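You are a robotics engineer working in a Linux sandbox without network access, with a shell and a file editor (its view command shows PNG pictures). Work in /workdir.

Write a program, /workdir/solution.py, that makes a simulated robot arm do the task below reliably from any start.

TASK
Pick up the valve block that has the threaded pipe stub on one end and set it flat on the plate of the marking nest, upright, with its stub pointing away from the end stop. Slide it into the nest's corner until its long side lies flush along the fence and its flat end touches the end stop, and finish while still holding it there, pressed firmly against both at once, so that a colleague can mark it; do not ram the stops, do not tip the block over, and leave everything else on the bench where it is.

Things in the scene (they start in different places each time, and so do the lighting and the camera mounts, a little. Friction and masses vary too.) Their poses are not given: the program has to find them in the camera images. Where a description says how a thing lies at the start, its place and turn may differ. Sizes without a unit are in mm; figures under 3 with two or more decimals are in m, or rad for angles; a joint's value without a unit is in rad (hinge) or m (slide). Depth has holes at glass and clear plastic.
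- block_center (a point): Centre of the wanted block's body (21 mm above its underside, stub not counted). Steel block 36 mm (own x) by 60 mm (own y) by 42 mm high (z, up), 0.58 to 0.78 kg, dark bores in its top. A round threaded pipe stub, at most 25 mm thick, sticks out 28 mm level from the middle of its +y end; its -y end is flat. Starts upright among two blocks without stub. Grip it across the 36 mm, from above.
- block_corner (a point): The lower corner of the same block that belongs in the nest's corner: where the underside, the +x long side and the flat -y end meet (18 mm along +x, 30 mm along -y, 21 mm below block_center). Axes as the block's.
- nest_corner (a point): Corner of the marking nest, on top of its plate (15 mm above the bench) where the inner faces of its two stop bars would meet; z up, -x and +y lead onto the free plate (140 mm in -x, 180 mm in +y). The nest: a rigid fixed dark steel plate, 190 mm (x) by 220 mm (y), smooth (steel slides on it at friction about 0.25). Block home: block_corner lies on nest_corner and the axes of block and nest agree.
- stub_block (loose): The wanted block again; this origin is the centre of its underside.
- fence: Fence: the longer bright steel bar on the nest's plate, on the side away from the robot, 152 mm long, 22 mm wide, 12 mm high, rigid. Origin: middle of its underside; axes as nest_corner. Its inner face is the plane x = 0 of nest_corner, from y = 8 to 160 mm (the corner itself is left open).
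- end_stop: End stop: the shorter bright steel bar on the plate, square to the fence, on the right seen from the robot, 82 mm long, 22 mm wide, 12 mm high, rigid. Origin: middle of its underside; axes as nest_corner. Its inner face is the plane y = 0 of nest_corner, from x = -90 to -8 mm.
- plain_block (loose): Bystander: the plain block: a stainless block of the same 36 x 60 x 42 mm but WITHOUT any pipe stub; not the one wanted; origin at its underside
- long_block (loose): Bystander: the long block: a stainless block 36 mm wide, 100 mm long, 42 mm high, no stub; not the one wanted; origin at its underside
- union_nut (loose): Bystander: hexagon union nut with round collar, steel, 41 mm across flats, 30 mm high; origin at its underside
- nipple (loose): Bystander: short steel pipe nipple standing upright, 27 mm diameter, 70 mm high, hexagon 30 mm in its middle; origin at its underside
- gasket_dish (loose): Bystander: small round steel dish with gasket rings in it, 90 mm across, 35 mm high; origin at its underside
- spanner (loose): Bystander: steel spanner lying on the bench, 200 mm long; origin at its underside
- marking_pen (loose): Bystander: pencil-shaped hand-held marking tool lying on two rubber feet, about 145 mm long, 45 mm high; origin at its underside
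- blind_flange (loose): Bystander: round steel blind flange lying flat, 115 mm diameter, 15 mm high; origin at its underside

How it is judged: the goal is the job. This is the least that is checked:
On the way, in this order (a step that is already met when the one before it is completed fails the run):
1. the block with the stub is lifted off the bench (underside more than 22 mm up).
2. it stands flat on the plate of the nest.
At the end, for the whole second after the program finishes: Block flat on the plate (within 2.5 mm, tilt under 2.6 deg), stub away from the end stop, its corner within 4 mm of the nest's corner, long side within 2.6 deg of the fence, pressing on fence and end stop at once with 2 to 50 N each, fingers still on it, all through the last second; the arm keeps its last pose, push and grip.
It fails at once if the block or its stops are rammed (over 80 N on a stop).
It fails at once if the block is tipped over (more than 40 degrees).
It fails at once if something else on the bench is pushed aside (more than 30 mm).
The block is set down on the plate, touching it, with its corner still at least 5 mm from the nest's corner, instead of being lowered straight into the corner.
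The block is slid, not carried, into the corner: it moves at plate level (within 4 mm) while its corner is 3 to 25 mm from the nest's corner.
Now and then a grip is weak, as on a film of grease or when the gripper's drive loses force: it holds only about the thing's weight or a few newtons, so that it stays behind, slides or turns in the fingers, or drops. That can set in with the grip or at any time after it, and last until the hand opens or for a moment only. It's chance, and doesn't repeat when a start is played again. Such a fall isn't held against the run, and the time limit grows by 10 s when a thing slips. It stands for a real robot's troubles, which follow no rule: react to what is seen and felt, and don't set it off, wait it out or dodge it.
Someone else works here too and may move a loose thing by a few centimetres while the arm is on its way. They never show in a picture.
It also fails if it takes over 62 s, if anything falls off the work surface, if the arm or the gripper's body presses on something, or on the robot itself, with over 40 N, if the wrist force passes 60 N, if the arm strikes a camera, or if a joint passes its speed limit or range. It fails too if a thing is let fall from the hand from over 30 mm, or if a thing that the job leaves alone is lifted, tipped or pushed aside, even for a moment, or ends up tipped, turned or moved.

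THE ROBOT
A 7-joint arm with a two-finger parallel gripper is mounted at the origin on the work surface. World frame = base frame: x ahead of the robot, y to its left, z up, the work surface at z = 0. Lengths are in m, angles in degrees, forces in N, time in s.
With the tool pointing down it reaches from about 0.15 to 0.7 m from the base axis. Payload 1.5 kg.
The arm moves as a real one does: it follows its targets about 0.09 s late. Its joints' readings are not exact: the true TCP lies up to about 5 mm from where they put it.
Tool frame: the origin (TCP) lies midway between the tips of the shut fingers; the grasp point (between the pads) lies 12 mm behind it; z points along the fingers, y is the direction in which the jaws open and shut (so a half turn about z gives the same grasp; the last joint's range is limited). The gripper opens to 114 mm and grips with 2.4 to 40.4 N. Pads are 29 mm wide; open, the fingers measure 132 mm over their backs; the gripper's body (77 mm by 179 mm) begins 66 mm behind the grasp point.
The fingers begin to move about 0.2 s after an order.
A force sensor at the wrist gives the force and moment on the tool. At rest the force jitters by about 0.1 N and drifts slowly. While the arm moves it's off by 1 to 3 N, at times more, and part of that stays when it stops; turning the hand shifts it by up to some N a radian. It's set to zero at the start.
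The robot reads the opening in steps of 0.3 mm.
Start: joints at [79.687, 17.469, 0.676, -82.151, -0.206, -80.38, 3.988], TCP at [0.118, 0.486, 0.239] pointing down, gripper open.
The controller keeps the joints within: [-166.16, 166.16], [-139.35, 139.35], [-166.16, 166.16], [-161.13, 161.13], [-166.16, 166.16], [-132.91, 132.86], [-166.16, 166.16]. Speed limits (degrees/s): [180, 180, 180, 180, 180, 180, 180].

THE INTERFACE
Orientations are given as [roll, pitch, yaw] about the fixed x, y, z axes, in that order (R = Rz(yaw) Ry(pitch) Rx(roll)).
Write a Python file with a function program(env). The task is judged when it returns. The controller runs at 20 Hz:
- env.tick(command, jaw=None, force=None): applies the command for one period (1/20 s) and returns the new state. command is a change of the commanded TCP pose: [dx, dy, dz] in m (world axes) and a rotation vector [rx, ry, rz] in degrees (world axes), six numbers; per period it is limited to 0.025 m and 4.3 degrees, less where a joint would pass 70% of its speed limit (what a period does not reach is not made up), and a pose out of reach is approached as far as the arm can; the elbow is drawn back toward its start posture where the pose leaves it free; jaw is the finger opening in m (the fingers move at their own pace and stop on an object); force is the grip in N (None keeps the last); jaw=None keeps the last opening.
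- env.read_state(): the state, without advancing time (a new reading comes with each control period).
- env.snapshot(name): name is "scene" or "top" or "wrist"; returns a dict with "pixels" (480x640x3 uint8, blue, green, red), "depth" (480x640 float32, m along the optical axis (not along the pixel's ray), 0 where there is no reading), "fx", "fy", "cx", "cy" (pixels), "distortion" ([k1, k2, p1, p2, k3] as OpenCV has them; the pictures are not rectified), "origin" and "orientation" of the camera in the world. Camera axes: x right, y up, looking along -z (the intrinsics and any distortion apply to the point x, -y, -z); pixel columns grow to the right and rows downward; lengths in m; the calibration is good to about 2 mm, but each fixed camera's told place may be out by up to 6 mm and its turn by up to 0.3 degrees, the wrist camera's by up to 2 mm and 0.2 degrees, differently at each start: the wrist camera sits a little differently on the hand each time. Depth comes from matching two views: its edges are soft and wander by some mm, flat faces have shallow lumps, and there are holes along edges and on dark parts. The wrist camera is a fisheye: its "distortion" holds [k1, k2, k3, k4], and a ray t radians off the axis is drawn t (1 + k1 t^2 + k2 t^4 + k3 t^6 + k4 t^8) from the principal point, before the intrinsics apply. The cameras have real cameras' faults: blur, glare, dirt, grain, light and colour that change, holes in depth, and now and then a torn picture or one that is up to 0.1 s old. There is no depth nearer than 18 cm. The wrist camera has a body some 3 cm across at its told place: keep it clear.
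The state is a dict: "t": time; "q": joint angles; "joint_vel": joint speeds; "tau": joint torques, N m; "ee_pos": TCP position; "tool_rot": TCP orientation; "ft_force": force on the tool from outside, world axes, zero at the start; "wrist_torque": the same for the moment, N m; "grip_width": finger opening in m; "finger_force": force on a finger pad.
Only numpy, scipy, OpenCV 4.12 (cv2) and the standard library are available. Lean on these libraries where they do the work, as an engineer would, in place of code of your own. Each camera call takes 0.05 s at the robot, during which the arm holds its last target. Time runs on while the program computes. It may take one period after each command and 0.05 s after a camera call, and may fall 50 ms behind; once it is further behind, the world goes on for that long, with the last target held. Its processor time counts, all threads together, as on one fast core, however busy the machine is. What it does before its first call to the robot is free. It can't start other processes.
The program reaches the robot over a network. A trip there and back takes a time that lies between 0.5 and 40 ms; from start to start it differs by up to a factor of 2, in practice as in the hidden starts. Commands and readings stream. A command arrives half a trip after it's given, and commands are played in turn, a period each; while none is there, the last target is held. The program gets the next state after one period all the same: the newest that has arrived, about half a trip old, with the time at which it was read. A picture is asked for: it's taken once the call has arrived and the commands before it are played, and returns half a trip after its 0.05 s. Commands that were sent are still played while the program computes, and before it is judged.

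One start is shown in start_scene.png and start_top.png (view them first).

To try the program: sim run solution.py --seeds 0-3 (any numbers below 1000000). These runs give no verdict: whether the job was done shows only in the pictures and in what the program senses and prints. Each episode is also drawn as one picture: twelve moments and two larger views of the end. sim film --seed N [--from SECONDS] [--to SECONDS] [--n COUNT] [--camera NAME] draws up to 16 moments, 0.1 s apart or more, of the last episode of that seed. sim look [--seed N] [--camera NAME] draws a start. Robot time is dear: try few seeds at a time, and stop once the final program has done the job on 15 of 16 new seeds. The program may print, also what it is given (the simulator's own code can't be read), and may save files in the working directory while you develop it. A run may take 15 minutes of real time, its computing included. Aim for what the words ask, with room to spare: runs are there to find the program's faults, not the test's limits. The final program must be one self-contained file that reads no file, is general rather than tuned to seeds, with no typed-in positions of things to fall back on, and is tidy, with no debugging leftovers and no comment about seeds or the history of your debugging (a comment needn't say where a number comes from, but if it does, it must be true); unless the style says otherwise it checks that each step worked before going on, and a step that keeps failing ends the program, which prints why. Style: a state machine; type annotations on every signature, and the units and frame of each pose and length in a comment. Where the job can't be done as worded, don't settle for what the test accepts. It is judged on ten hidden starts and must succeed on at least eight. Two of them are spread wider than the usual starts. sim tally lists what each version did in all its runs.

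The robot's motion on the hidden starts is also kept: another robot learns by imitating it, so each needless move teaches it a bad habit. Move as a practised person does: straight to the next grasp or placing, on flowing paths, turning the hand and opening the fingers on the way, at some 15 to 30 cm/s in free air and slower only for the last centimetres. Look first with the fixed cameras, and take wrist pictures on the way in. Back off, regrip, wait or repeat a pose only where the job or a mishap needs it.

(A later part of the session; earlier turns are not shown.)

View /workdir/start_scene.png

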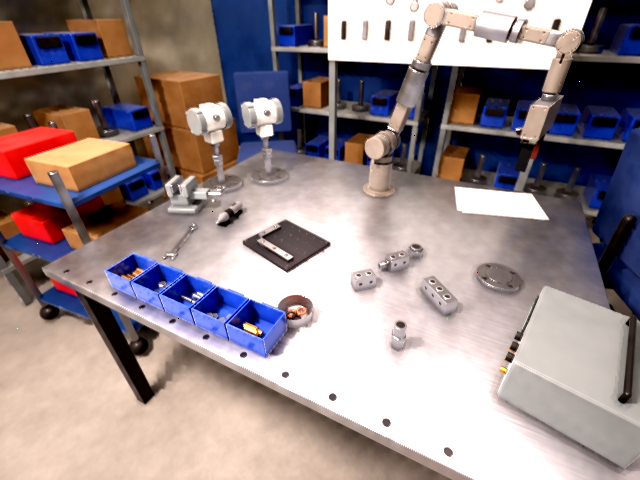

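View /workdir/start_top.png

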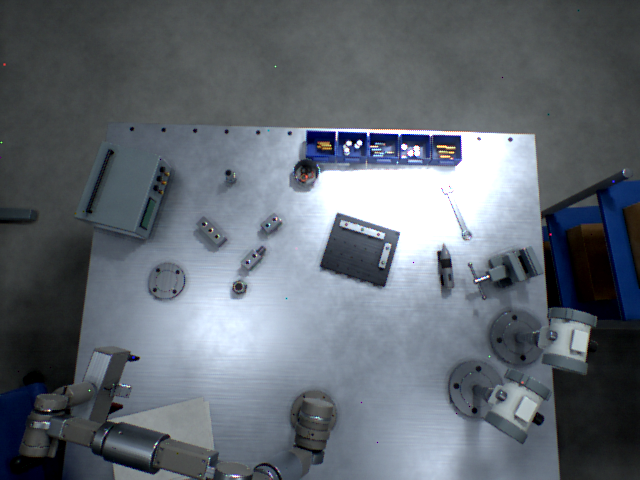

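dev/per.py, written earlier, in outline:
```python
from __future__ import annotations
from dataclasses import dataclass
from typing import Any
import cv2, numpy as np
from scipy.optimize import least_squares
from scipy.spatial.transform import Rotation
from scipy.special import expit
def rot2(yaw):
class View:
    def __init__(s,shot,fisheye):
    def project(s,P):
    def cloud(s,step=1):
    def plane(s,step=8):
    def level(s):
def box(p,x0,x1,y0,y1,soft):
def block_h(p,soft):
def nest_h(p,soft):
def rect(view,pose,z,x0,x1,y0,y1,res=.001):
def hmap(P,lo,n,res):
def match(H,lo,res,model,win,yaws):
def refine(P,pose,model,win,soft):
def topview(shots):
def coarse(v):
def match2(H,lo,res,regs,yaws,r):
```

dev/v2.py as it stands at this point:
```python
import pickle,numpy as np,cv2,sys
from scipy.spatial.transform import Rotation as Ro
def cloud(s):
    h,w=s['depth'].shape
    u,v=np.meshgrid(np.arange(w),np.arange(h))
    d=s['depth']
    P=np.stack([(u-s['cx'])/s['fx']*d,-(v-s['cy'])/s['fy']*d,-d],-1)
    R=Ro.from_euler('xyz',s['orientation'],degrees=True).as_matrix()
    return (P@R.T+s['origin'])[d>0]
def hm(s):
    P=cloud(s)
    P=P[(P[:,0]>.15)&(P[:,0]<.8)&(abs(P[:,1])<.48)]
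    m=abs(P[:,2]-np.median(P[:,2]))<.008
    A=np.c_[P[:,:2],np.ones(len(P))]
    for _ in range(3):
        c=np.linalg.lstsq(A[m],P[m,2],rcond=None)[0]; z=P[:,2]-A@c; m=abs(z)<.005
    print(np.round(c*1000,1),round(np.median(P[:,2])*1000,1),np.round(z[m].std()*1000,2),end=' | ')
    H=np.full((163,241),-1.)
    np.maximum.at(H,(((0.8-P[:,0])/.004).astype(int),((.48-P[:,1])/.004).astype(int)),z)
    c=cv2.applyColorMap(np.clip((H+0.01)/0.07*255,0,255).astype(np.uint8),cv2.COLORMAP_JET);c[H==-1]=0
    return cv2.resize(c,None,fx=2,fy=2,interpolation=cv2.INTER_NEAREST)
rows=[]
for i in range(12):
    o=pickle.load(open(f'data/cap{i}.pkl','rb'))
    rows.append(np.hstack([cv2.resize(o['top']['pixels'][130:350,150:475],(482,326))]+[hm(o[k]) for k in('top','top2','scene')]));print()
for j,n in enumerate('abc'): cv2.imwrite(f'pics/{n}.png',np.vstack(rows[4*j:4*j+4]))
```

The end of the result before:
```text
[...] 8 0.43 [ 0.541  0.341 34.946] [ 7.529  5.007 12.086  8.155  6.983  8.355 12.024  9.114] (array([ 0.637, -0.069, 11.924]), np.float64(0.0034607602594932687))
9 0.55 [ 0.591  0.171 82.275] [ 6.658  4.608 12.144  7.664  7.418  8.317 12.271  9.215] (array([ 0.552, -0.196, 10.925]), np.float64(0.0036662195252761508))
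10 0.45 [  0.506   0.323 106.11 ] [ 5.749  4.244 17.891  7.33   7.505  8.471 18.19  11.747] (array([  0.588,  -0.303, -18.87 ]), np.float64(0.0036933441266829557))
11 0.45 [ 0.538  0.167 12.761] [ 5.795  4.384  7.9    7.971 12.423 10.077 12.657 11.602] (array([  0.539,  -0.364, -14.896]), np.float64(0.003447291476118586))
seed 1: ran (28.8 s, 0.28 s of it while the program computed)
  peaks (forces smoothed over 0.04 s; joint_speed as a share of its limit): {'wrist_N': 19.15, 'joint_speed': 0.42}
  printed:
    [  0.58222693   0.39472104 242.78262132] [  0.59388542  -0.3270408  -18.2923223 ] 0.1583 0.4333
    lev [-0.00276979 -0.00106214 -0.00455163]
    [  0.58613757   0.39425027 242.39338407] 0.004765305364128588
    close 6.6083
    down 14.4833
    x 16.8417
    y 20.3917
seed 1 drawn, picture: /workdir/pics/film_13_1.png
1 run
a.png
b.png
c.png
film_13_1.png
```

```bash
cd /workdir; cat > dev/t2.py <<'E'
import sys,pickle,time;sys.path.insert(0,'dev')
from per import *
np.set_printoptions(precision=2,suppress=True,linewidth=200)
log,shots,B,N=pickle.load(open('data/ex0.pkl','rb'))
ims=[]
for tag,n,s,st in shots:
    if n!='wrist':continue
    v=View(s,True);d=s['depth'];vv,uu=np.nonzero(d>0);z=np.zeros(d.shape);z[vv,uu]=v.cloud()[:,2]
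    c=cv2.applyColorMap(np.clip((z+0.01)/0.07*255,0,255).astype(np.uint8),cv2.COLORMAP_JET);c[d==0]=0
    Rt=Rotation.from_euler('xyz',st['tool_rot'],degrees=True).as_matrix()
    print(tag,st['t'],st['ee_pos']*1000,(v.o-st['ee_pos'])@Rt*1000,v.plane()*1000)
    a=s['pixels'].copy();cv2.putText(a,tag,(10,30),0,1,(0,255,255),2)
    ims.append(np.vstack([a,c]))
ims+=[ims[0]*0]*3
for j,n in enumerate('abcde'): cv2.imwrite(f'pics/{n}.png',np.hstack(ims[3*j:3*j+3]))
for i,(c,s) in enumerate(log):
    if i%2==0 or 6.6<s['t']<7.6: print(round(s['t'],2),c[:3]*1000,(s['ee_pos']-c[:3])*1000,round(s['tool_rot'][2]-c[3],2),s['ft_force'],s['wrist_torque'],round(s['grip_width']*1000,1),round(s['finger_force'],1),s['q'][[0,6]] if i%20==0 else '')
E
python3 dev/t2.py
```

View /workdir/pics/film_13_1.png

View /workdir/pics/a.png

View /workdir/pics/b.png

View /workdir/pics/c.png

View /workdir/pics/d.png

```text
app 2.2917 [423.25 426.52 175.45] [  62.66  -34.44 -166.75] [-2.52 -2.51 -4.17]
app 2.8417 [538.11 400.63 152.5 ] [  65.91  -27.88 -166.08] [-3.1  -1.29 -4.44]
app 3.25 [579.42 392.12 143.82] [  71.47  -27.21 -164.69] [-3.14 -0.54 -4.52]
h14 3.95 [587.27 394.04 139.72] [  76.37  -25.8  -164.73] [-2.77 -1.06 -4.55]
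h0.1 4.7583 [590.77 392.44 102.4 ] [  75.48  -26.46 -164.48] [-3.04 -0.71 -4.51]
h0.07 5.5583 [589.03 394.96  70.55] [  75.64  -26.43 -164.41] [-2.66 -0.83 -4.44]
down 6.6667 [589.32 394.41  16.72] [  76.03  -26.23 -164.27] [-2.81 -0.12 -4.33]
grip 7.9667 [588.12 394.54  15.43] [  76.09  -26.18 -164.07] [-3.83 -0.21 -4.39]
lift 9.325 [588.79 393.97  87.35] [  76.    -26.29 -164.08] [-3.03 -0.41 -4.44]
carry 11.925 [ 576.02 -171.75   92.01] [  88.5   -31.2  -164.29] [-3.92  0.48 -3.69]
carry 12.4833 [ 570.99 -256.55   91.9 ] [  80.13  -26.54 -164.03] [-3.85  0.41 -3.73]
over 13.4833 [ 577.03 -265.81   86.95] [  75.37  -26.16 -164.12] [-3.89  0.42 -3.76]
low 14.5417 [ 578.35 -265.37   42.42] [  75.4   -26.11 -164.11] [-4.1   0.18 -3.71]
end 27.4417 [ 586.08 -296.15   26.19] [  76.02  -26.19 -164.07] [-4.07  0.15 -3.79]
0.48 [114.59 485.72 236.48] [-0.04  0.02  0.01] 0.01 [0.07 0.1  0.02] [-0.  0.  0.] 114.2 0.0 [79.73  3.89]
0.58 [115.27 485.59 236.34] [-0.73  0.15  0.15] 0.16 [0.03 0.16 0.02] [ 0.01 -0.01  0.01] 114.2 0.0 
0.68 [117.38 485.18 235.9 ] [-2.5   0.45  0.63] 0.52 [ 0.08  0.31 -0.26] [0.01 0.   0.01] 111.8 0.0 
0.78 [121.62 484.36 235.03] [-3.96  0.43  1.59] 0.89 [-0.28  0.21 -0.67] [0.01 0.02 0.02] 101.9 0.0 
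0.88 [128.55 483.01 233.6 ] [-4.61  0.27  3.22] 1.23 [-0.77  0.01 -0.12] [-0.01  0.02  0.  ] 90.9 0.0 
0.98 [138.56 481.06 231.53] [-5.86  1.14  5.23] 1.67 [ 0.03 -0.24  0.21] [ 0.01  0.   -0.  ] 79.6 0.0 
1.08 [151.83 478.48 228.8 ] [-8.06  1.91  5.62] 2.19 [-1.74  0.27  0.61] [0.01 0.02 0.01] 71.3 0.0 
1.18 [168.33 475.27 225.39] [-10.27   2.58   5.66] 2.71 [-2.03 -0.39 -0.67] [0.01 0.02 0.01] 70.3 0.0 
1.28 [187.81 471.47 221.37] [-12.39   3.14   5.72] 3.21 [-0.42  0.51  0.52] [0.   0.03 0.02] 70.0 0.0 
1.38 [209.84 467.19 216.83] [-14.25   3.55   5.89] 3.64 [0.21 0.5  0.83] [-0.    0.01  0.  ] 70.0 0.0 
1.48 [233.79 462.53 211.89] [-15.74   3.83   6.14] 3.99 [-0.59  0.47  0.64] [-0.    0.01  0.01] 70.0 0.0 [72.14 13.02]
1.58 [258.94 457.63 206.7 ] [-16.64   3.98   6.31] 4.2 [-2.    1.21 -1.4 ] [-0.01  0.01  0.  ] 70.0 0.0 
1.68 [284.49 452.66 201.43] [-16.89   3.95   6.36] 4.27 [-2.24 -0.17  0.14] [-0.01 -0.    0.  ] 70.0 0.0 
1.78 [310.05 447.69 196.15] [-16.86   3.87   6.35] 4.25 [-3.21  0.38  0.94] [-0.01  0.    0.01] 70.0 0.0 
1.88 [335.6  442.71 190.88] [-16.88   3.84   6.32] 4.23 [-3.15  0.9   1.9 ] [-0.01  0.   -0.01] 70.0 0.0 
1.98 [361.16 437.74 185.61] [-16.67   4.15   6.3 ] 4.21 [-3.21 -0.15  0.42] [0.   0.01 0.  ] 70.0 0.0 
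2.08 [386.72 432.77 180.34] [-16.68   4.17   6.29] 4.17 [-1.21  0.98  0.19] [-0.01 -0.02 -0.01] 70.0 0.0 
2.18 [412.27 427.79 175.06] [-16.7    4.16   6.27] 4.12 [-1.48  1.17 -0.41] [-0.    0.01 -0.  ] 70.0 0.0 
2.34 [437.82 422.82 169.79] [-5.26 -3.16  4.12] 2.12 [-1.92 -0.71 -0.38] [-0.13 -0.11 -0.01] 70.0 0.0 
2.44 [462.97 417.93 164.6 ] [-16.02   4.13   6.55] 4.09 [-2.75 -1.73  0.47] [-0.14 -0.16 -0.  ] 70.0 0.0 
2.54 [486.93 413.27 159.66] [-16.78   3.52   6.38] 4.29 [-4.24  0.95  0.35] [-0.    0.02  0.04] 70.0 0.0 [50.21 42.08]
2.64 [508.95 408.98 155.12] [-13.09   0.24   5.89] 3.17 [-2.88  0.86  0.74] [-0.01  0.01 -0.02] 70.0 0.0 
2.74 [528.44 405.19 151.1 ] [-8.99 -0.94  5.61] 2.48 [-4.3   0.12  2.45] [-0.01 -0.04 -0.03] 70.0 0.0 
2.89 [544.94 401.98 147.69] [-1.89 -4.16  3.24] 0.96 [-3.47 -0.1  -0.47] [-0.15 -0.08 -0.02] 70.0 0.0 
2.99 [558.21 399.4  144.96] [-6.68  0.83  4.63] 1.79 [-5.19  0.68 -0.18] [-0.01  0.01 -0.03] 70.0 0.0 
3.09 [568.22 397.45 142.89] [-5.4   1.36  3.89] 1.37 [-4.52  0.88 -1.33] [-0.02  0.02 -0.02] 70.0 0.0 
3.19 [575.15 396.1  141.46] [-0.5  -1.33  3.18] 0.54 [-3.06  1.4  -1.14] [ 0.03 -0.04 -0.03] 70.0 0.0 
3.35 [579.39 395.27 140.59] [ 0.38 -1.72  2.77] 0.05 [-5.05  1.02  0.  ] [ 0.01  0.04 -0.03] 70.0 0.0 
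3.45 [581.49 394.86 140.15] [0.05 1.42 2.54] 0.15 [-4.39  1.34  0.47] [-0.    0.02 -0.04] 70.0 0.0 
3.55 [582.17 394.73 140.01] [1.66 2.84 2.23] 0.03 [-4.49  1.43 -0.41] [-0.    0.02 -0.05] 70.0 0.0 
3.65 [582.23 394.72 140.  ] [2.03 0.77 1.82] -0.18 [-4.25  1.23 -0.56] [-0.02  0.01 -0.04] 70.0 0.0 [38.95 62.19]
3.75 [582.23 394.72 140.  ] [ 3.27 -0.34  1.24] -0.31 [-3.73  1.37  0.04] [-0.02  0.02 -0.04] 70.0 0.0 
3.85 [582.23 394.72 140.  ] [ 4.71 -1.01  0.65] -0.41 [-4.18  1.59 -0.26] [-0.01  0.01 -0.04] 70.0 0.0 
4.0 [582.3  394.71 139.26] [ 4.7  -0.19  0.14] -0.35 [-4.42  1.44 -0.17] [-0.01  0.01 -0.05] 70.0 0.0 
4.1 [583.01 394.63 131.99] [3.59 0.56 6.32] -0.21 [-4.57  1.32  0.58] [-0.    0.03 -0.04] 70.0 0.0 
4.2 [584.18 394.49 120.  ] [ 2.35  1.63 11.57] -0.08 [-4.4   0.99  0.1 ] [-0.01  0.02 -0.03] 70.0 0.0 
4.3 [585.35 394.34 108.01] [ 1.39  2.38 15.29] 0.03 [-3.53  1.38  0.43] [-0.01  0.02 -0.04] 70.0 0.0 
4.4 [586.07 394.26 100.74] [ 1.27  2.24 11.59] 0.0 [-4.46  1.7   0.92] [-0.02  0.01 -0.04] 70.0 0.0 
4.5 [586.14 394.25 100.  ] [2.21 0.83 4.96] -0.16 [-4.23  1.66 -0.01] [-0.02  0.02 -0.04] 70.0 0.0 
4.6 [586.14 394.25 100.  ] [ 3.48 -0.27  3.63] -0.28 [-3.92  1.16  0.46] [-0.01  0.02 -0.04] 70.0 0.0 
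4.7 [586.14 394.25 100.  ] [ 4.27 -1.28  2.85] -0.39 [-4.13  0.93 -0.19] [-0.01  0.02 -0.03] 70.0 0.0 [37.04 63.68]
4.86 [586.14 394.25  97.5 ] [ 4.39 -1.54  4.34] -0.41 [-4.17  1.56  0.6 ] [-0.01  0.02 -0.03] 70.0 0.0 
4.96 [586.14 394.25  89.54] [ 3.88 -0.33  9.01] -0.31 [-5.    0.56  0.67] [-0.01  0.02 -0.04] 70.0 0.0 
5.06 [586.14 394.25  80.46] [ 3.25  0.54 10.01] -0.22 [-5.3   1.35  0.29] [-0.    0.02 -0.02] 70.0 0.0 
5.16 [586.14 394.25  72.5 ] [2.54 1.06 8.37] -0.16 [-4.38  0.38  0.22] [-0.02  0.01 -0.03] 70.0 0.0 
5.26 [586.14 394.25  70.  ] [1.9  1.38 3.53] -0.11 [-4.37  1.88 -1.45] [-0.02  0.01 -0.04] 70.0 0.0 
5.36 [586.14 394.25  70.  ] [1.88 1.67 1.62] -0.08 [-4.35  1.08  0.21] [-0.01  0.03 -0.03] 70.0 0.0 
5.46 [586.14 394.25  70.  ] [2.48 1.54 1.07] -0.12 [-4.24  1.21  0.08] [-0.01  0.02 -0.05] 70.0 0.0 
5.61 [586.14 394.25  69.72] [3.06 0.28 0.66] -0.22 [-4.39  1.46  0.07] [-0.01  0.02 -0.04] 70.0 0.0 
5.71 [586.14 394.25  66.47] [ 3.43 -0.24  3.07] -0.28 [-4.54  1.24 -0.24] [-0.    0.   -0.04] 70.0 0.0 
5.81 [586.14 394.25  58.59] [ 3.87 -0.36  8.23] -0.31 [-4.56  1.14  0.13] [-0.01  0.02 -0.04] 70.0 0.0 [36.03 64.7 ]
5.91 [586.14 394.25  48.07] [ 4.36 -0.24 12.52] -0.32 [-4.93  2.02  0.15] [-0.01  0.02 -0.02] 70.0 0.0 
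6.01 [586.14 394.25  37.38] [ 3.91 -0.22 12.26] -0.3 [-4.59  1.21  0.64] [-0.02  0.02 -0.04] 70.0 0.0 
6.11 [586.14 394.25  26.86] [ 3.52 -0.04 11.31] -0.28 [-4.37  2.28  0.16] [-0.    0.02 -0.03] 70.0 0.0 
6.21 [586.14 394.25  18.97] [3.19 0.04 8.5 ] -0.26 [-4.48  1.7   0.28] [-0.01  0.01 -0.03] 70.0 0.0 
6.31 [586.14 394.25  15.73] [2.9  0.03 4.32] -0.24 [-4.2   1.26 -0.62] [-0.01  0.02 -0.03] 70.0 0.0 
6.41 [586.14 394.25  15.45] [3.   0.1  2.04] -0.24 [-4.29  1.41  0.15] [-0.02  0.02 -0.03] 70.0 0.0 
6.51 [586.14 394.25  15.45] [3.36 0.24 1.82] -0.24 [-4.08  1.18  0.14] [-0.    0.01 -0.03] 70.0 0.0 
6.61 [586.14 394.25  15.45] [3.28 0.22 1.47] -0.24 [-4.22  1.36 -0.  ] [-0.01  0.01 -0.02] 70.0 0.0 
6.72 [586.14 394.25  15.45] [3.16 0.11 1.19] -0.24 [-4.35  1.08  0.23] [-0.01  0.01 -0.03] 70.0 0.0 
6.77 [586.14 394.25  15.45] [3.15 0.13 1.1 ] -0.24 [-4.2   1.24  0.31] [-0.01  0.   -0.03] 70.0 0.0 
6.82 [586.14 394.25  15.45] [3.07 0.1  0.94] -0.24 [-4.23  1.35 -0.14] [-0.02  0.01 -0.04] 70.0 0.0 
6.87 [586.14 394.25  15.45] [3.03 0.08 0.78] -0.24 [-4.05  1.47  0.12] [-0.    0.01 -0.04] 70.0 0.0 [35.34 65.47]
6.92 [586.14 394.25  15.45] [2.99 0.03 0.63] -0.24 [-4.46  1.47  0.05] [-0.02  0.02 -0.04] 67.6 0.0 
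6.97 [586.14 394.25  15.45] [ 2.94 -0.01  0.47] -0.24 [-4.32  1.44  0.38] [-0.01  0.01 -0.04] 63.1 0.0 
7.02 [586.14 394.25  15.45] [ 2.9  -0.04  0.32] -0.24 [-4.12  1.33  0.23] [-0.03  0.01 -0.02] 57.6 0.0 
7.07 [586.14 394.25  15.45] [ 2.86 -0.07  0.18] -0.24 [-4.05  1.26  0.13] [-0.01  0.01 -0.03] 52.1 0.0 
7.12 [586.14 394.25  15.45] [ 2.83 -0.1   0.05] -0.24 [-4.38  1.56  0.3 ] [ 0.    0.02 -0.03] 46.6 0.0 
7.17 [586.14 394.25  15.45] [ 1.89 -1.27 -0.07] -0.13 [-5.93  0.01  0.12] [-0.23  0.13 -0.03] 41.2 0.0 
7.22 [586.14 394.25  15.45] [ 1.89 -2.07 -0.24] -0.09 [-6.02  0.99  5.15] [-0.3   0.44 -0.03] 36.0 40.7 
7.27 [586.14 394.25  15.45] [ 3.16 -1.34 -0.18] -0.32 [-4.15  1.32  0.69] [-0.02  0.15 -0.03] 36.0 39.9 
7.32 [586.14 394.25  15.45] [ 3.21 -1.38 -0.17] -0.45 [-4.62  1.39  0.29] [-0.05  0.14 -0.04] 36.0 39.9 
7.37 [586.14 394.25  15.45] [ 3.2  -1.36 -0.16] -0.42 [-4.52  1.11 -0.19] [-0.13  0.13 -0.05] 36.0 39.9 
7.42 [586.14 394.25  15.45] [ 3.19 -1.35 -0.15] -0.38 [-4.28  0.99 -0.95] [-0.11  0.11 -0.05] 36.0 39.9 
7.47 [586.14 394.25  15.45] [ 3.19 -1.33 -0.14] -0.35 [-3.95  0.8  -1.27] [-0.11  0.08 -0.05] 36.0 39.9 
7.52 [586.14 394.25  15.45] [ 3.17 -1.3  -0.13] -0.3 [-4.02  0.79 -2.  ] [-0.13  0.05 -0.03] 36.0 39.9 
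7.57 [586.14 394.25  15.45] [ 3.08 -1.16 -0.12] -0.08 [-4.14  0.65 -2.8 ] [-0.12  0.03 -0.03] 36.0 39.9 
7.67 [586.14 394.25  15.45] [ 2.75 -0.8  -0.1 ] 0.07 [-3.87  0.37 -3.86] [-0.12  0.02 -0.02] 36.0 39.9 
7.77 [586.14 394.25  15.45] [ 2.41 -0.42 -0.08] -0.04 [-3.92  0.65 -4.6 ] [-0.11  0.02 -0.02] 36.0 39.9 
7.87 [586.14 394.25  15.45] [ 2.12  0.07 -0.04] -0.09 [-4.23  1.09 -5.9 ] [-0.06 -0.   -0.04] 36.0 40.0 [34.77 65.9 ]
8.02 [586.14 394.25  15.81] [ 1.92  0.39 -0.36] -0.15 [-4.2   1.25 -7.27] [-0.01  0.01 -0.03] 36.0 40.0 
8.12 [586.14 394.25  19.94] [ 1.98  0.58 -3.75] -0.15 [-4.09  1.4  -7.97] [ 0.    0.02 -0.03] 36.0 40.0 
8.22 [586.14 394.25  29.99] [ 1.79  0.34 -9.78] -0.16 [-3.23  2.46 -9.88] [ 0.09 -0.11 -0.03] 36.0 40.0 
8.32 [586.14 394.25  43.4 ] [ -0.61  -1.78 -12.09] -0.18 [-6.    0.52 -8.09] [-0.1   0.16 -0.04] 36.0 40.0 
8.42 [586.14 394.25  57.04] [  2.23  -0.4  -10.33] -0.21 [-3.86  1.19 -6.32] [ 0.    0.01 -0.04] 36.0 40.0 
8.52 [586.14 394.25  70.45] [ 4.64  1.08 -8.06] -0.24 [-4.05  2.08 -7.18] [ 0.07 -0.1  -0.04] 36.0 40.0 
8.62 [586.14 394.25  80.5 ] [ 2.43 -0.63 -5.04] -0.25 [-4.19  1.99 -7.8 ] [-0.05  0.07 -0.03] 36.0 40.0 
8.72 [586.14 394.25  84.64] [ 3.35 -0.06 -0.4 ] -0.25 [-4.29  1.1  -7.15] [-0.01  0.01 -0.03] 36.0 40.0 
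8.82 [586.14 394.25  85.  ] [4.91 1.35 2.56] -0.25 [-3.35  1.67 -6.99] [ 0.09 -0.11 -0.04] 36.0 40.0 
8.92 [586.14 394.25  85.  ] [2.8  0.14 2.36] -0.24 [-5.03  1.54 -8.33] [ 0.01  0.05 -0.04] 36.0 40.0 [34.26 66.36]
9.02 [586.14 394.25  85.  ] [ 2.48 -0.28  2.34] -0.23 [-4.31  0.97 -8.41] [-0.02  0.02 -0.04] 36.0 40.0 
9.12 [586.14 394.25  85.  ] [4.34 1.05 2.45] -0.24 [-3.82  1.46 -7.48] [ 0.03 -0.07 -0.04] 36.0 40.0 
9.22 [586.14 394.25  85.  ] [3.45 0.45 2.42] -0.24 [-4.07  1.3  -7.16] [-0.01  0.03 -0.03] 36.0 40.0 
9.38 [586.14 394.2   85.  ] [3.38 0.23 2.37] -0.26 [-4.5   0.87 -7.6 ] [-0.01  0.01 -0.03] 36.0 40.0 
9.47 [586.13 393.59  85.  ] [4.37 1.63 2.32] -0.34 [-4.33  1.3  -7.75] [ 0.01  0.02 -0.04] 36.0 40.0 
9.57 [586.09 391.69  85.  ] [4.6  3.48 2.69] -0.5 [-3.94  1.89 -7.05] [ 0.02 -0.01 -0.04] 36.0 40.0 
9.68 [586.02 387.84  85.  ] [3.33 5.92 2.67] -0.58 [-3.8   1.3  -7.69] [ 0.    0.02 -0.03] 36.0 40.0 
9.78 [585.9  381.46  85.  ] [1.81 9.36 2.2 ] -0.76 [-4.88  2.21 -7.02] [ 0.18  0.12 -0.04] 36.0 40.0 
9.88 [585.73 372.13  85.  ] [2.52 9.99 2.15] -1.17 [-3.79  1.31 -6.8 ] [ 0.03  0.02 -0.04] 36.0 40.0 
9.97 [585.51 359.53  85.  ] [ 3.41 11.3   2.29] -1.7 [-4.31  1.7  -8.  ] [ 0.03  0.01 -0.03] 36.0 40.0 [32.27 61.43]
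10.07 [585.21 343.52  85.  ] [ 3.55 14.06  2.43] -2.19 [-3.14  1.77 -7.42] [ 0.07  0.02 -0.03] 36.0 40.0 
10.18 [584.86 324.14  85.  ] [ 3.63 16.91  2.56] -2.7 [-4.07  2.43 -6.62] [ 0.08  0.02 -0.03] 36.0 40.0 
10.28 [584.45 301.56  85.  ] [ 3.79 19.46  2.74] -3.24 [-3.37 -0.37 -6.47] [ 0.06  0.02 -0.02] 36.0 40.0 
10.38 [583.99 276.14  85.  ] [ 4.02 21.61  2.94] -3.77 [-3.12  0.83 -7.29] [ 0.05  0.03 -0.02] 36.0 40.0 
10.47 [583.48 248.35  85.  ] [ 4.23 23.31  3.14] -4.06 [-2.56  0.02 -7.85] [ 0.05  0.03 -0.02] 36.0 40.0 
10.57 [582.94 218.81  85.  ] [ 4.42 24.48  3.33] -4.3 [-3.7   1.17 -8.78] [ 0.02  0.02 -0.01] 36.0 40.0 
10.68 [582.39 188.19  85.  ] [ 4.59 25.04  3.51] -4.46 [-4.57 -0.49 -7.39] [ 0.01  0.03 -0.01] 36.0 40.0 
10.78 [581.82 157.21  85.  ] [ 4.71 24.97  3.66] -4.49 [-4.71  2.16 -7.73] [-0.    0.03 -0.01] 36.0 40.0 
10.88 [581.26 126.23  85.  ] [ 4.74 24.67  3.79] -4.4 [-4.21  0.04 -6.72] [-0.01  0.04 -0.01] 36.0 40.0 
10.97 [580.7   95.24  85.  ] [ 4.63 24.44  3.87] -4.23 [-2.09 -0.55 -6.39] [-0.01  0.02  0.  ] 36.0 40.0 [9.4  5.61]
11.07 [580.13  64.25  85.  ] [ 4.42 24.28  3.94] -4.1 [-4.91  0.   -5.26] [-0.02  0.03  0.  ] 36.0 40.0 
11.18 [579.57  33.27  85.  ] [ 4.18 24.21  3.99] -4.11 [-3.53 -0.67 -7.18] [-0.    0.02  0.  ] 36.0 40.0 
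11.28 [579.     2.28  85.  ] [ 3.97 24.17  4.02] -4.1 [-1.65  1.32 -7.3 ] [-0.    0.02 -0.  ] 36.0 40.0 
11.38 [578.44 -28.7   85.  ] [ 3.86 24.16  4.05] -4.09 [-1.74  0.19 -6.54] [0.   0.01 0.01] 36.0 40.0 
11.47 [577.88 -59.68  85.  ] [ 3.84 24.16  4.05] -4.09 [-1.19 -0.7  -9.3 ] [-0. -0.  0.] 36.0 40.0 
11.57 [577.32 -90.3   85.  ] [ 2.98 23.9   4.41] -4.03 [-1.99 -0.43 -8.02] [-0.02 -0.06  0.  ] 36.0 40.0 
11.68 [ 576.78 -119.85   85.  ] [-0.23 22.73  6.17] -3.92 [-3.65 -1.81 -7.75] [-0.03  0.19  0.  ] 36.0 40.0 
11.78 [ 576.28 -147.63   85.  ] [ 0.42 20.1   6.57] -3.86 [-0.8  -0.26 -7.33] [-0.01 -0.    0.01] 36.0 40.0 
11.88 [ 575.81 -173.05   85.  ] [ 0.99 15.46  6.91] -3.8 [-2.2  -0.41 -5.87] [-0.04 -0.04  0.02] 36.0 40.0 
12.03 [ 575.4  -195.63   85.  ] [-2.45  6.58  7.56] -3.7 [-0.03 -2.97 -6.42] [-0.34  0.07  0.02] 36.0 40.0 [-22.39 -66.33]
12.12 [ 575.05 -215.01   85.  ] [ 0.01 16.7   6.35] -2.64 [ 0.49  0.71 -8.53] [0.02 0.03 0.01] 36.0 40.0 
12.22 [ 574.76 -231.02   85.  ] [ 3.3  13.72  6.92] -2.11 [ 0.75  0.28 -5.96] [-0.08 -0.2   0.01] 36.0 40.0 
12.32 [ 574.53 -243.62   85.  ] [0.03 6.43 7.  ] -2.24 [ 1.01 -0.18 -8.37] [ 0.16 -0.05  0.01] 36.0 40.0 
12.43 [ 574.36 -252.96   85.  ] [-3.24 -0.22  7.15] -2.15 [-1.07 -3.03 -6.56] [-0.35  0.11  0.  ] 36.0 40.0 
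12.58 [ 574.24 -259.33   85.  ] [-1.67 -0.44  6.39] -1.39 [-0.36  0.42 -7.02] [0.02 0.06 0.01] 36.0 40.0 
12.68 [ 574.17 -263.18   85.  ] [1.78 2.42 4.8 ] -0.79 [-0.46 -0.19 -6.99] [-0.01  0.    0.  ] 36.0 40.0 
12.78 [ 574.14 -265.08   85.  ] [5.12 3.65 3.46] -0.29 [-0.27  0.02 -7.25] [ 0.05 -0.04  0.01] 36.0 40.0 
12.88 [ 574.13 -265.69   85.  ] [5.25 3.47 2.79] -0.03 [ 0.1   0.   -7.35] [ 0.01  0.   -0.01] 36.0 40.0 
12.98 [ 574.13 -265.74   85.  ] [3.6  2.69 2.11] -0.03 [ 0.13 -0.41 -7.36] [ 0.02  0.   -0.01] 36.0 40.0 
13.08 [ 574.13 -265.74   85.  ] [2.11 1.09 1.99] -0.18 [-0.35  0.53 -7.59] [-0.01  0.01  0.01] 36.0 40.0 [-28.68 -87.7 ]
13.18 [ 574.13 -265.74   85.  ] [ 1.87 -0.56  1.91] -0.33 [-0.05  0.32 -7.31] [-0.   -0.01  0.  ] 36.0 40.0 
13.28 [ 574.13 -265.74   85.  ] [ 2.06 -2.11  2.01] -0.45 [ 0.12  0.02 -7.6 ] [-0.06  0.02  0.01] 36.0 40.0 
< truncated 36 characters >37 -1.49  2.05] -0.41 [-0.25  0.23 -7.75] [-0.01  0.02  0.01] 36.0 40.0 
13.53 [ 574.13 -265.74   84.49] [3.2  0.53 2.46] -0.22 [-0.31  0.07 -7.48] [ 0.   -0.    0.01] 36.0 40.0 
13.63 [ 574.13 -265.74   79.11] [3.89 1.43 7.  ] -0.12 [-0.61 -0.13 -7.1 ] [0.03 0.09 0.01] 36.0 40.0 
13.73 [ 574.13 -265.74   68.43] [ 7.53  0.91 13.14] -0.05 [ 0.07 -0.1  -5.95] [-0.03  0.01  0.02] 36.0 40.0 
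13.83 [ 574.13 -265.74   57.01] [ 8.45  0.41 13.46] -0.08 [ 2.01 -0.82 -7.91] [-0.04 -0.14  0.  ] 36.0 40.0 
13.93 [ 574.13 -265.74   46.33] [ 2.75  1.24 10.94] -0.17 [-2.01  0.66 -7.55] [ 0.09  0.28 -0.01] 36.0 40.0 
14.03 [ 574.13 -265.74   40.95] [ 3.49 -0.17  5.69] -0.27 [-0.02 -0.48 -8.58] [-0.01 -0.01  0.01] 36.0 40.0 
14.13 [ 574.13 -265.74   40.45] [ 4.01 -1.46  2.11] -0.36 [ 0.4  -0.25 -8.1 ] [-0.03 -0.07  0.  ] 36.0 40.0 [-27.08 -88.63]
14.23 [ 574.13 -265.74   40.45] [ 1.9  -1.7   2.02] -0.43 [-0.29 -0.24 -6.55] [-0.01  0.01 -0.01] 36.0 40.0 
14.33 [ 574.13 -265.74   40.45] [ 1.31 -1.43  1.97] -0.43 [-0.82 -0.17 -7.41] [ 0.01  0.07 -0.  ] 36.0 40.0 
14.43 [ 574.13 -265.74   40.45] [ 3.31 -0.59  1.95] -0.33 [-0.12  0.28 -7.79] [ 0.03 -0.01  0.01] 36.0 40.0 
14.59 [ 574.13 -265.74   40.05] [3.83 1.15 2.16] -0.15 [-0.19  0.06 -7.83] [ 0.01  0.   -0.  ] 36.0 40.0 
14.69 [ 574.13 -265.74   39.25] [2.92 2.43 2.31] -0.06 [-0.06 -0.25 -7.56] [0.01 0.   0.  ] 36.0 40.0 
14.79 [ 574.13 -265.74   38.45] [2.46 3.27 2.23] -0.04 [-0.11  0.38 -7.58] [ 0.11  0.03 -0.01] 36.0 40.0 
14.89 [ 574.13 -265.74   37.65] [3.22 1.67 2.3 ] -0.1 [ 0.18 -0.38 -7.27] [-0.01 -0.    0.  ] 36.0 40.0 
14.99 [ 574.13 -265.74   36.85] [3.8  0.27 2.38] -0.21 [-0.1  -0.09 -7.22] [-0.01 -0.02  0.01] 36.0 40.0 
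15.09 [ 574.13 -265.74   36.05] [ 3.35 -0.5   2.47] -0.29 [-0.16 -0.32 -7.15] [0.   0.02 0.  ] 36.0 40.0 
15.19 [ 574.13 -265.74   35.25] [ 2.24 -0.79  2.54] -0.35 [-0.35 -0.25 -7.88] [ 0.    0.01 -0.01] 36.0 40.0 [-26.03 -89.47]
15.29 [ 574.13 -265.74   34.45] [ 1.44 -0.97  2.64] -0.39 [-0.44  0.14 -7.64] [-0.01  0.03  0.01] 36.0 40.0 
15.39 [ 574.13 -265.74   33.65] [ 2.07 -1.47  2.75] -0.39 [ 0.05 -0.53 -7.26] [-0.06  0.01  0.  ] 36.0 40.0 
15.49 [ 574.13 -265.74   32.85] [ 3.23 -0.93  2.87] -0.34 [-0.08 -0.24 -7.43] [-0. -0.  0.] 36.0 40.0 
15.59 [ 574.13 -265.74   32.05] [ 3.74 -0.09  2.97] -0.26 [-0.4  -0.08 -7.65] [-0.    0.02  0.  ] 36.0 40.0 
15.69 [ 574.13 -265.74   31.25] [3.96 0.59 3.08] -0.19 [-0.22 -0.   -7.82] [-0.    0.01  0.  ] 36.0 40.0 
15.79 [ 574.13 -265.74   30.45] [4.11 1.08 3.2 ] -0.15 [-0.16  0.08 -7.7 ] [-0.01  0.01  0.01] 36.0 40.0 
15.89 [ 574.13 -265.74   29.65] [4.34 1.33 3.33] -0.12 [-0.38 -0.02 -7.7 ] [-0.    0.03  0.  ] 36.0 40.0 
15.99 [ 574.13 -265.74   28.85] [4.78 1.28 3.31] -0.11 [-0.15 -0.3  -7.44] [ 0.   -0.01  0.01] 36.0 40.0 
16.09 [ 574.13 -265.74   28.05] [4.49 1.34 3.05] -0.13 [-0.48 -0.22 -7.65] [ 0.04 -0.01  0.01] 36.0 40.0 
16.19 [ 574.13 -265.74   27.25] [3.92 0.81 3.46] -0.19 [-0.17  0.26 -4.75] [0.05 0.05 0.  ] 36.0 40.0 [-25.13 -90.  ]
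16.29 [ 574.13 -265.74   26.45] [4.   0.28 4.24] -0.64 [-0.24  0.86 -2.55] [ 0.12  0.14 -0.  ] 36.0 40.0 
16.39 [ 574.13 -265.74   26.05] [4.02 0.23 4.61] -0.54 [-0.83  1.39  0.56] [ 0.25  0.3  -0.03] 36.0 40.0 
16.49 [ 574.13 -265.74   26.05] [4.07 0.15 4.59] -0.43 [-1.24  1.57  2.34] [ 0.32  0.38 -0.03] 36.0 40.0 
16.59 [ 574.13 -265.74   26.05] [4.09 0.12 4.57] -0.38 [-1.3   1.88  4.32] [ 0.37  0.45 -0.04] 36.0 40.0 
16.69 [ 574.13 -265.74   26.05] [4.11 0.1  4.54] -0.35 [-1.29  2.03  6.43] [ 0.43  0.49 -0.03] 36.0 40.0 
16.79 [ 574.13 -265.74   26.05] [4.11 0.1  4.54] -0.35 [-1.3   2.09  6.63] [ 0.44  0.47 -0.05] 36.0 40.0 
16.89 [ 574.51 -265.87   26.05] [3.72 0.23 4.53] -0.35 [-1.03  2.06  6.99] [ 0.44  0.44 -0.06] 36.0 40.0 
16.99 [ 575.27 -266.12   26.05] [2.99 0.46 4.46] -0.33 [-1.33  2.08  9.29] [ 0.48  0.47 -0.05] 36.0 40.0 
17.09 [ 576.03 -266.37   26.05] [2.26 0.7  4.43] -0.33 [-2.11  2.44  9.7 ] [ 0.55  0.63 -0.05] 36.0 40.0 
17.19 [ 576.79 -266.62   26.05] [1.97 0.5  4.43] -0.25 [-2.3   2.56  9.23] [0.52 0.61 0.  ] 36.0 40.0 [-24.74 -90.34]
17.29 [ 577.54 -266.87   26.05] [1.75 0.29 4.42] -0.27 [-2.5   2.05  9.48] [0.51 0.58 0.01] 36.0 40.0 
17.39 [ 578.3  -267.12   26.05] [1.63 0.04 4.42] -0.29 [-2.62  1.74  9.09] [ 0.5   0.58 -0.  ] 36.0 40.0 
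17.49 [ 579.06 -267.37   26.05] [ 1.54 -0.2   4.41] -0.3 [-2.46  1.77  9.32] [0.49 0.58 0.01] 36.0 40.0 
17.59 [ 579.82 -267.62   26.05] [ 1.45 -0.4   4.41] -0.31 [-2.73  1.97  9.27] [ 0.48  0.58 -0.01] 36.0 40.0 
17.69 [ 580.58 -267.88   26.05] [ 1.36 -0.58  4.41] -0.32 [-2.63  2.    9.23] [ 0.46  0.58 -0.  ] 36.0 40.0 
17.79 [ 581.34 -268.13   26.05] [ 1.29 -0.73  4.4 ] -0.32 [-2.69  1.66  9.11] [0.44 0.59 0.01] 36.0 40.0 
17.89 [ 582.1  -268.38   26.05] [ 1.21 -0.88  4.39] -0.33 [-2.59  1.81  9.43] [0.44 0.6  0.  ] 36.0 40.0 
17.99 [ 582.86 -268.63   26.05] [ 1.15 -1.    4.39] -0.33 [-2.85  1.53  9.07] [0.42 0.59 0.01] 36.0 40.0 
18.09 [ 583.62 -268.88   26.05] [ 1.1  -1.12  4.39] -0.34 [-2.59  1.21  9.08] [0.4 0.6 0. ] 36.0 40.0 
18.19 [ 584.38 -269.13   26.05] [ 1.06 -1.23  4.38] -0.34 [-2.6   1.33  9.34] [ 0.4   0.61 -0.  ] 36.0 40.0 [-24.54 -90.48]
18.29 [ 585.14 -269.38   26.05] [ 1.01 -1.31  4.38] -0.34 [-2.77  1.26  8.91] [ 0.38  0.61 -0.  ] 36.0 40.0 
18.39 [ 585.9  -269.63   26.05] [ 0.97 -1.39  4.37] -0.35 [-2.55  1.13  8.89] [0.38 0.59 0.01] 36.0 40.0 
18.49 [ 586.66 -269.88   26.05] [ 0.94 -1.46  4.37] -0.35 [-3.15  1.28  9.16] [ 0.38  0.6  -0.01] 36.0 40.0 
18.59 [ 587.42 -270.14   26.05] [ 0.91 -1.52  4.37] -0.35 [-3.03  1.33  8.78] [0.37 0.6  0.01] 36.0 40.0 
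18.69 [ 588.18 -270.39   26.05] [ 0.89 -1.58  4.36] -0.36 [-2.68  0.95  8.96] [ 0.35  0.61 -0.  ] 36.0 40.0 
18.79 [ 588.94 -270.64   26.05] [ 0.86 -1.64  4.36] -0.37 [-3.04  1.27  8.98] [0.36 0.6  0.01] 36.0 40.0 
18.89 [ 589.7  -270.89   26.05] [ 0.83 -1.7   4.36] -0.38 [-2.97  0.99  9.07] [ 0.36  0.6  -0.  ] 36.0 40.0 
18.99 [ 590.46 -271.14   26.05] [ 0.81 -1.76  4.35] -0.38 [-2.92  1.22  8.71] [ 0.36  0.59 -0.  ] 36.0 40.0 
19.09 [ 591.22 -271.39   26.05] [ 0.78 -1.82  4.35] -0.39 [-2.9   0.96  8.69] [ 0.36  0.6  -0.01] 36.0 40.0 
19.19 [ 591.98 -271.64   26.05] [ 0.51 -1.8   4.34] -0.26 [-3.57  1.21  8.92] [0.35 0.64 0.01] 36.0 40.0 [-24.43 -90.65]
19.29 [ 592.74 -271.89   26.05] [-0.06 -1.71  4.31] 0.22 [-4.1   1.81  9.34] [0.39 0.73 0.06] 36.0 40.0 
19.39 [ 593.5  -272.14   26.05] [-0.82 -1.47  4.29] 0.22 [-5.08  2.02  9.93] [0.44 0.88 0.05] 36.0 40.0 
19.49 [ 594.26 -272.4    26.05] [-1.54 -1.25  4.29] 0.25 [-6.01  2.62 10.73] [0.53 1.03 0.08] 36.0 40.0 
19.59 [ 595.01 -272.65   26.05] [-2.27 -1.03  4.29] 0.29 [-6.87  2.81 11.25] [0.58 1.18 0.1 ] 36.0 40.0 
19.69 [ 595.77 -272.9    26.05] [-2.99 -0.81  4.3 ] 0.32 [-7.82  3.18 12.03] [0.65 1.33 0.13] 36.0 40.0 
19.79 [ 596.53 -273.15   26.05] [-3.71 -0.59  4.32] 0.35 [-8.39  3.51 12.45] [0.71 1.5  0.15] 36.0 40.0 
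19.89 [ 597.29 -273.4    26.05] [-4.44 -0.37  4.34] 0.38 [-9.35  4.13 12.96] [0.79 1.67 0.17] 36.0 40.0 
19.99 [ 597.29 -273.4    26.05] [-4.42 -0.38  4.35] 0.39 [-9.95  4.13 13.56] [0.82 1.77 0.18] 35.7 40.0 
20.09 [ 597.29 -273.4    26.05] [-4.42 -0.4   4.35] 0.4 [-9.84  4.27 13.39] [0.84 1.77 0.18] 35.7 40.0 
20.19 [ 597.29 -273.4    26.05] [-4.41 -0.39  4.35] 0.4 [-9.93  4.26 13.35] [0.86 1.76 0.18] 35.7 40.0 [-24.33 -91.35]
20.29 [ 597.29 -273.4    26.05] [-4.42 -0.4   4.34] 0.41 [-9.83  4.26 13.35] [0.85 1.76 0.17] 35.7 40.0 
20.39 [ 597.29 -273.4    26.05] [-4.42 -0.41  4.33] 0.41 [-9.7   4.16 13.51] [0.85 1.76 0.16] 35.7 40.0 
20.49 [ 597.04 -274.16   26.05] [-4.16  0.33  4.33] 0.44 [-9.82  4.24 13.39] [0.85 1.78 0.17] 35.7 40.0 
20.59 [ 596.79 -274.92   26.05] [-3.9   1.07  4.34] 0.48 [-9.9   4.13 13.47] [0.85 1.78 0.15] 35.7 40.0 
20.69 [ 596.54 -275.68   26.05] [-3.62  1.79  4.34] 0.56 [-9.98  4.16 13.52] [0.85 1.8  0.16] 35.7 40.0 
20.79 [ 596.29 -276.44   26.05] [-3.36  2.54  4.34] 0.6 [-9.93  4.82 13.82] [0.91 1.8  0.16] 35.7 40.0 
20.89 [ 596.04 -277.2    26.05] [-3.1   3.28  4.32] 0.63 [-9.91  4.98 13.77] [0.95 1.8  0.16] 35.7 40.0 
20.99 [ 595.79 -277.96   26.05] [-2.85  3.99  4.24] 0.66 [-9.67  5.59 13.61] [1.03 1.76 0.16] 35.7 40.0 
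21.09 [ 595.54 -278.72   26.05] [-2.6   4.68  4.15] 0.7 [-9.53  5.84 13.49] [1.1  1.74 0.18] 35.7 40.0 
21.19 [ 595.28 -279.48   26.05] [-2.36  5.36  4.03] 0.74 [-9.37  6.33 13.28] [1.17 1.71 0.19] 35.7 40.0 [-24.43 -91.93]
21.29 [ 595.03 -280.24   26.05] [-2.12  6.02  3.91] 0.77 [-9.05  6.72 13.24] [1.25 1.69 0.2 ] 35.7 40.0 
21.39 [ 594.78 -281.     26.05] [-1.9   6.65  3.78] 0.81 [-9.14  6.92 13.11] [1.32 1.64 0.2 ] 35.7 40.0 
21.49 [ 594.53 -281.76   26.05] [-1.68  7.28  3.64] 0.85 [-8.97  7.29 12.82] [1.37 1.61 0.2 ] 35.7 40.0 
21.59 [ 594.28 -282.51   26.05] [-1.47  7.87  3.51] 0.88 [-8.73  7.65 12.83] [1.42 1.58 0.21] 35.7 40.0 
21.69 [ 594.03 -283.27   26.05] [-1.26  8.46  3.37] 0.91 [-8.55  8.1  12.81] [1.48 1.55 0.21] 35.7 40.0 
21.79 [ 593.78 -284.03   26.05] [-1.07  9.02  3.23] 0.93 [-8.32  8.44 12.46] [1.54 1.53 0.22] 36.0 40.0 
21.89 [ 593.53 -284.79   26.05] [-0.9   9.52  3.11] 0.95 [-8.45  8.36 12.28] [1.59 1.48 0.23] 36.0 40.0 
21.99 [ 593.28 -285.55   26.05] [-0.81  9.75  3.08] 0.96 [-8.47  8.4  12.39] [1.58 1.51 0.22] 36.0 40.0 
22.09 [ 593.03 -286.31   26.05] [-0.79  9.79  3.07] 0.96 [-8.15  8.65 12.34] [1.57 1.5  0.22] 36.0 40.0 
22.19 [ 592.77 -287.07   26.05] [-0.75  9.85  3.07] 0.96 [-8.23  8.71 12.23] [1.59 1.5  0.2 ] 36.0 40.0 [-24.88 -92.71]
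22.29 [ 592.52 -287.83   26.05] [-0.73  9.87  3.08] 0.96 [-8.12  8.56 12.42] [1.58 1.49 0.21] 36.0 40.0 
22.39 [ 592.27 -288.59   26.05] [-0.71  9.9   3.07] 0.96 [-8.21  8.62 12.31] [1.58 1.49 0.22] 36.0 40.0 
22.49 [ 592.02 -289.35   26.05] [-0.69  9.91  3.07] 0.96 [-8.34  8.36 12.6 ] [1.57 1.5  0.22] 36.0 40.0 
22.59 [ 591.77 -290.11   26.05] [-0.67  9.93  3.07] 0.96 [-8.02  8.82 12.61] [1.57 1.49 0.21] 36.0 40.0 
22.69 [ 591.52 -290.87   26.05] [-0.64  9.96  3.06] 0.97 [-8.11  8.29 12.61] [1.57 1.51 0.2 ] 36.0 40.0 
22.79 [ 591.27 -291.63   26.05] [-0.63  9.96  3.07] 0.97 [-8.23  8.62 12.33] [1.57 1.5  0.22] 36.0 40.0 
22.89 [ 591.02 -292.39   26.05] [-0.61  9.96  3.07] 0.97 [-7.91  8.78 12.29] [1.57 1.5  0.21] 36.0 40.0 
22.99 [ 590.77 -293.15   26.05] [-0.6   9.97  3.07] 0.97 [-7.95  8.65 12.45] [1.56 1.5  0.2 ] 36.0 40.0 
23.09 [ 590.51 -293.91   26.05] [-0.58  9.97  3.07] 0.97 [-8.34  8.92 12.  ] [1.57 1.49 0.21] 36.0 40.0 
23.19 [ 590.26 -294.67   26.05] [-0.57  9.97  3.06] 0.97 [-8.    8.55 12.24] [1.56 1.5  0.21] 36.0 40.0 [-25.55 -93.41]
23.29 [ 590.01 -295.43   26.05] [-0.56  9.96  3.06] 0.97 [-8.12  8.55 12.52] [1.56 1.49 0.22] 36.0 40.0 
23.39 [ 589.76 -296.19   26.05] [-0.54  9.96  3.06] 0.97 [-8.31  8.49 12.31] [1.55 1.5  0.21] 36.0 40.0 
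23.49 [ 589.51 -296.95   26.05] [-0.53  9.95  3.06] 0.97 [-8.06  8.15 12.03] [1.56 1.48 0.22] 36.0 40.0 
23.59 [ 589.26 -297.71   26.05] [-0.52  9.94  3.06] 0.97 [-8.29  8.55 12.45] [1.55 1.49 0.21] 36.0 40.0 
23.69 [ 589.01 -298.47   26.05] [-0.5   9.93  3.06] 0.97 [-8.07  8.65 12.15] [1.54 1.48 0.21] 36.0 40.0 
23.79 [ 588.76 -299.23   26.05] [-0.46 10.06  2.99] 0.96 [-7.95  8.55 12.15] [1.63 1.45 0.21] 36.0 40.0 
23.89 [ 588.51 -299.99   26.05] [-0.27 10.62  2.84] 0.97 [-7.71  9.05 11.8 ] [1.68 1.42 0.21] 36.0 40.0 
23.99 [ 588.25 -300.74   26.05] [-0.09 11.18  2.69] 0.97 [-7.46  9.73 11.58] [1.73 1.37 0.2 ] 36.0 40.0 
24.09 [ 588.   -301.5    26.05] [ 0.09 11.69  2.54] 0.97 [-7.5   9.81 11.33] [1.8  1.35 0.2 ] 36.0 40.0 
24.19 [ 587.75 -302.26   26.05] [ 0.25 12.19  2.38] 0.97 [-7.39  9.9  11.36] [1.85 1.3  0.19] 36.0 40.0 [-26.14 -94.08]
24.29 [ 587.5  -303.02   26.05] [ 0.41 12.66  2.22] 0.98 [-7.02 10.16 11.  ] [1.89 1.27 0.19] 36.0 40.0 
24.39 [ 587.25 -303.78   26.05] [ 0.56 13.1   2.05] 0.98 [-7.16 10.36 10.56] [1.94 1.23 0.19] 36.0 40.0 
24.49 [ 587.   -304.54   26.05] [ 0.7  13.52  1.88] 0.98 [-6.56 10.81 10.23] [1.97 1.22 0.17] 36.0 40.0 
24.59 [ 586.75 -305.3    26.05] [ 0.84 13.92  1.72] 0.98 [-6.77 10.83  9.91] [2.02 1.16 0.18] 36.0 40.0 
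24.69 [ 586.5  -306.06   26.05] [ 0.98 14.34  1.56] 0.99 [-6.54 11.15  9.71] [2.05 1.16 0.16] 36.0 40.0 
24.79 [ 586.25 -306.82   26.05] [ 1.11 14.73  1.41] 0.99 [-6.3  11.25  9.5 ] [2.07 1.13 0.16] 36.0 40.0 
24.89 [ 585.99 -307.58   26.05] [ 1.24 15.11  1.25] 1.0 [-6.36 11.28  9.34] [2.09 1.12 0.16] 36.0 40.0 
24.99 [ 585.74 -308.34   26.05] [ 1.37 15.48  1.09] 1.0 [-6.02 11.45  8.91] [2.13 1.08 0.14] 36.0 40.0 
25.09 [ 585.49 -309.1    26.05] [ 1.49 15.83  0.94] 1.0 [-5.84 11.57  9.11] [2.14 1.06 0.15] 36.0 40.0 
25.19 [ 585.24 -309.86   26.05] [ 1.61 16.17  0.79] 1.01 [-5.75 11.61  8.74] [2.18 1.05 0.14] 36.0 40.0 [-26.66 -94.67]
25.29 [ 584.99 -310.62   26.05] [ 1.72 16.49  0.64] 1.01 [-5.78 11.92  8.65] [2.21 1.02 0.14] 36.0 40.0 
25.39 [ 584.74 -311.38   26.05] [ 1.83 16.8   0.5 ] 1.01 [-6.05 12.06  8.26] [2.22 1.   0.13] 36.0 40.0 
25.49 [ 584.49 -312.14   26.05] [ 1.93 17.11  0.35] 1.02 [-5.67 12.    7.82] [2.23 0.97 0.12] 36.0 40.0 
25.59 [ 584.24 -312.9    26.05] [ 2.04 17.39  0.21] 1.02 [-5.67 12.25  7.73] [2.25 0.95 0.12] 36.0 40.0 
25.69 [ 583.99 -313.66   26.05] [ 2.14 17.67  0.07] 1.02 [-5.32 12.3   7.45] [2.27 0.94 0.11] 36.0 40.0 
25.79 [ 583.73 -314.42   26.05] [ 2.36 18.34  0.05] 1.03 [-5.35 12.89  7.74] [2.33 0.95 0.11] 36.0 40.0 
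25.89 [ 583.48 -315.18   26.05] [ 2.61 19.09  0.05] 1.03 [-5.2  13.53  8.05] [2.39 0.97 0.09] 36.0 40.0 
25.99 [ 583.23 -315.94   26.05] [ 2.86 19.84  0.06] 1.04 [-5.28 13.88  8.38] [2.46 1.   0.09] 36.0 40.0 
26.09 [ 582.98 -316.7    26.05] [ 3.11 20.59  0.08] 1.04 [-5.02 14.32  8.57] [2.54 1.   0.06] 36.0 40.0 
26.19 [ 582.73 -317.46   26.05] [ 3.36 21.34  0.09] 1.04 [-5.23 14.8   8.67] [2.62 1.02 0.05] 36.0 40.0 [-27.16 -95.18]
26.29 [ 582.48 -318.21   26.05] [ 3.61 22.09  0.11] 1.05 [-5.12 15.28  8.88] [2.7  1.02 0.03] 36.0 40.0 
26.39 [ 582.23 -318.97   26.05] [ 3.86 22.84  0.13] 1.05 [-5.22 15.68  9.13] [2.77 1.03 0.02] 36.0 40.0 
26.49 [ 582.23 -318.97   26.05] [ 3.86 22.82  0.14] 1.05 [-5.17 15.93  9.2 ] [2.83 1.03 0.  ] 36.0 40.0 
26.59 [ 582.23 -318.97   26.05] [ 3.86 22.83  0.14] 1.05 [-5.26 15.97  9.25] [2.82 1.04 0.01] 36.0 40.0 
26.69 [ 582.23 -318.97   26.05] [ 3.86 22.83  0.14] 1.05 [-5.33 15.89  9.35] [ 2.81  1.04 -0.01] 36.0 40.0 
26.79 [ 582.23 -318.97   26.05] [ 3.86 22.83  0.14] 1.05 [-5.2  15.94  9.28] [2.82 1.04 0.02] 36.0 40.0 
26.89 [ 582.23 -318.97   26.05] [ 3.86 22.83  0.14] 1.05 [-5.3  15.86  9.24] [2.82 1.03 0.01] 36.0 40.0 
26.99 [ 582.23 -318.97   26.05] [ 3.86 22.83  0.14] 1.05 [-5.16 15.99  9.23] [2.81 1.04 0.01] 36.0 40.0 
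27.09 [ 582.23 -318.97   26.05] [ 3.86 22.83  0.14] 1.05 [-5.25 15.91  9.2 ] [2.81 1.04 0.01] 36.0 40.0 
27.19 [ 582.23 -318.97   26.05] [ 3.86 22.83  0.14] 1.05 [-5.2  15.95  9.31] [2.81 1.04 0.01] 36.0 40.0 [-27.27 -95.3 ]
27.29 [ 582.23 -318.97   26.05] [ 3.85 22.83  0.13] 1.05 [-5.13 15.94  9.2 ] [2.81 1.03 0.  ] 36.0 40.0 
27.39 [ 582.23 -318.97   26.05] [ 3.85 22.83  0.14] 1.05 [-5.25 15.89  9.21] [2.81 1.04 0.01] 36.0 40.0
```

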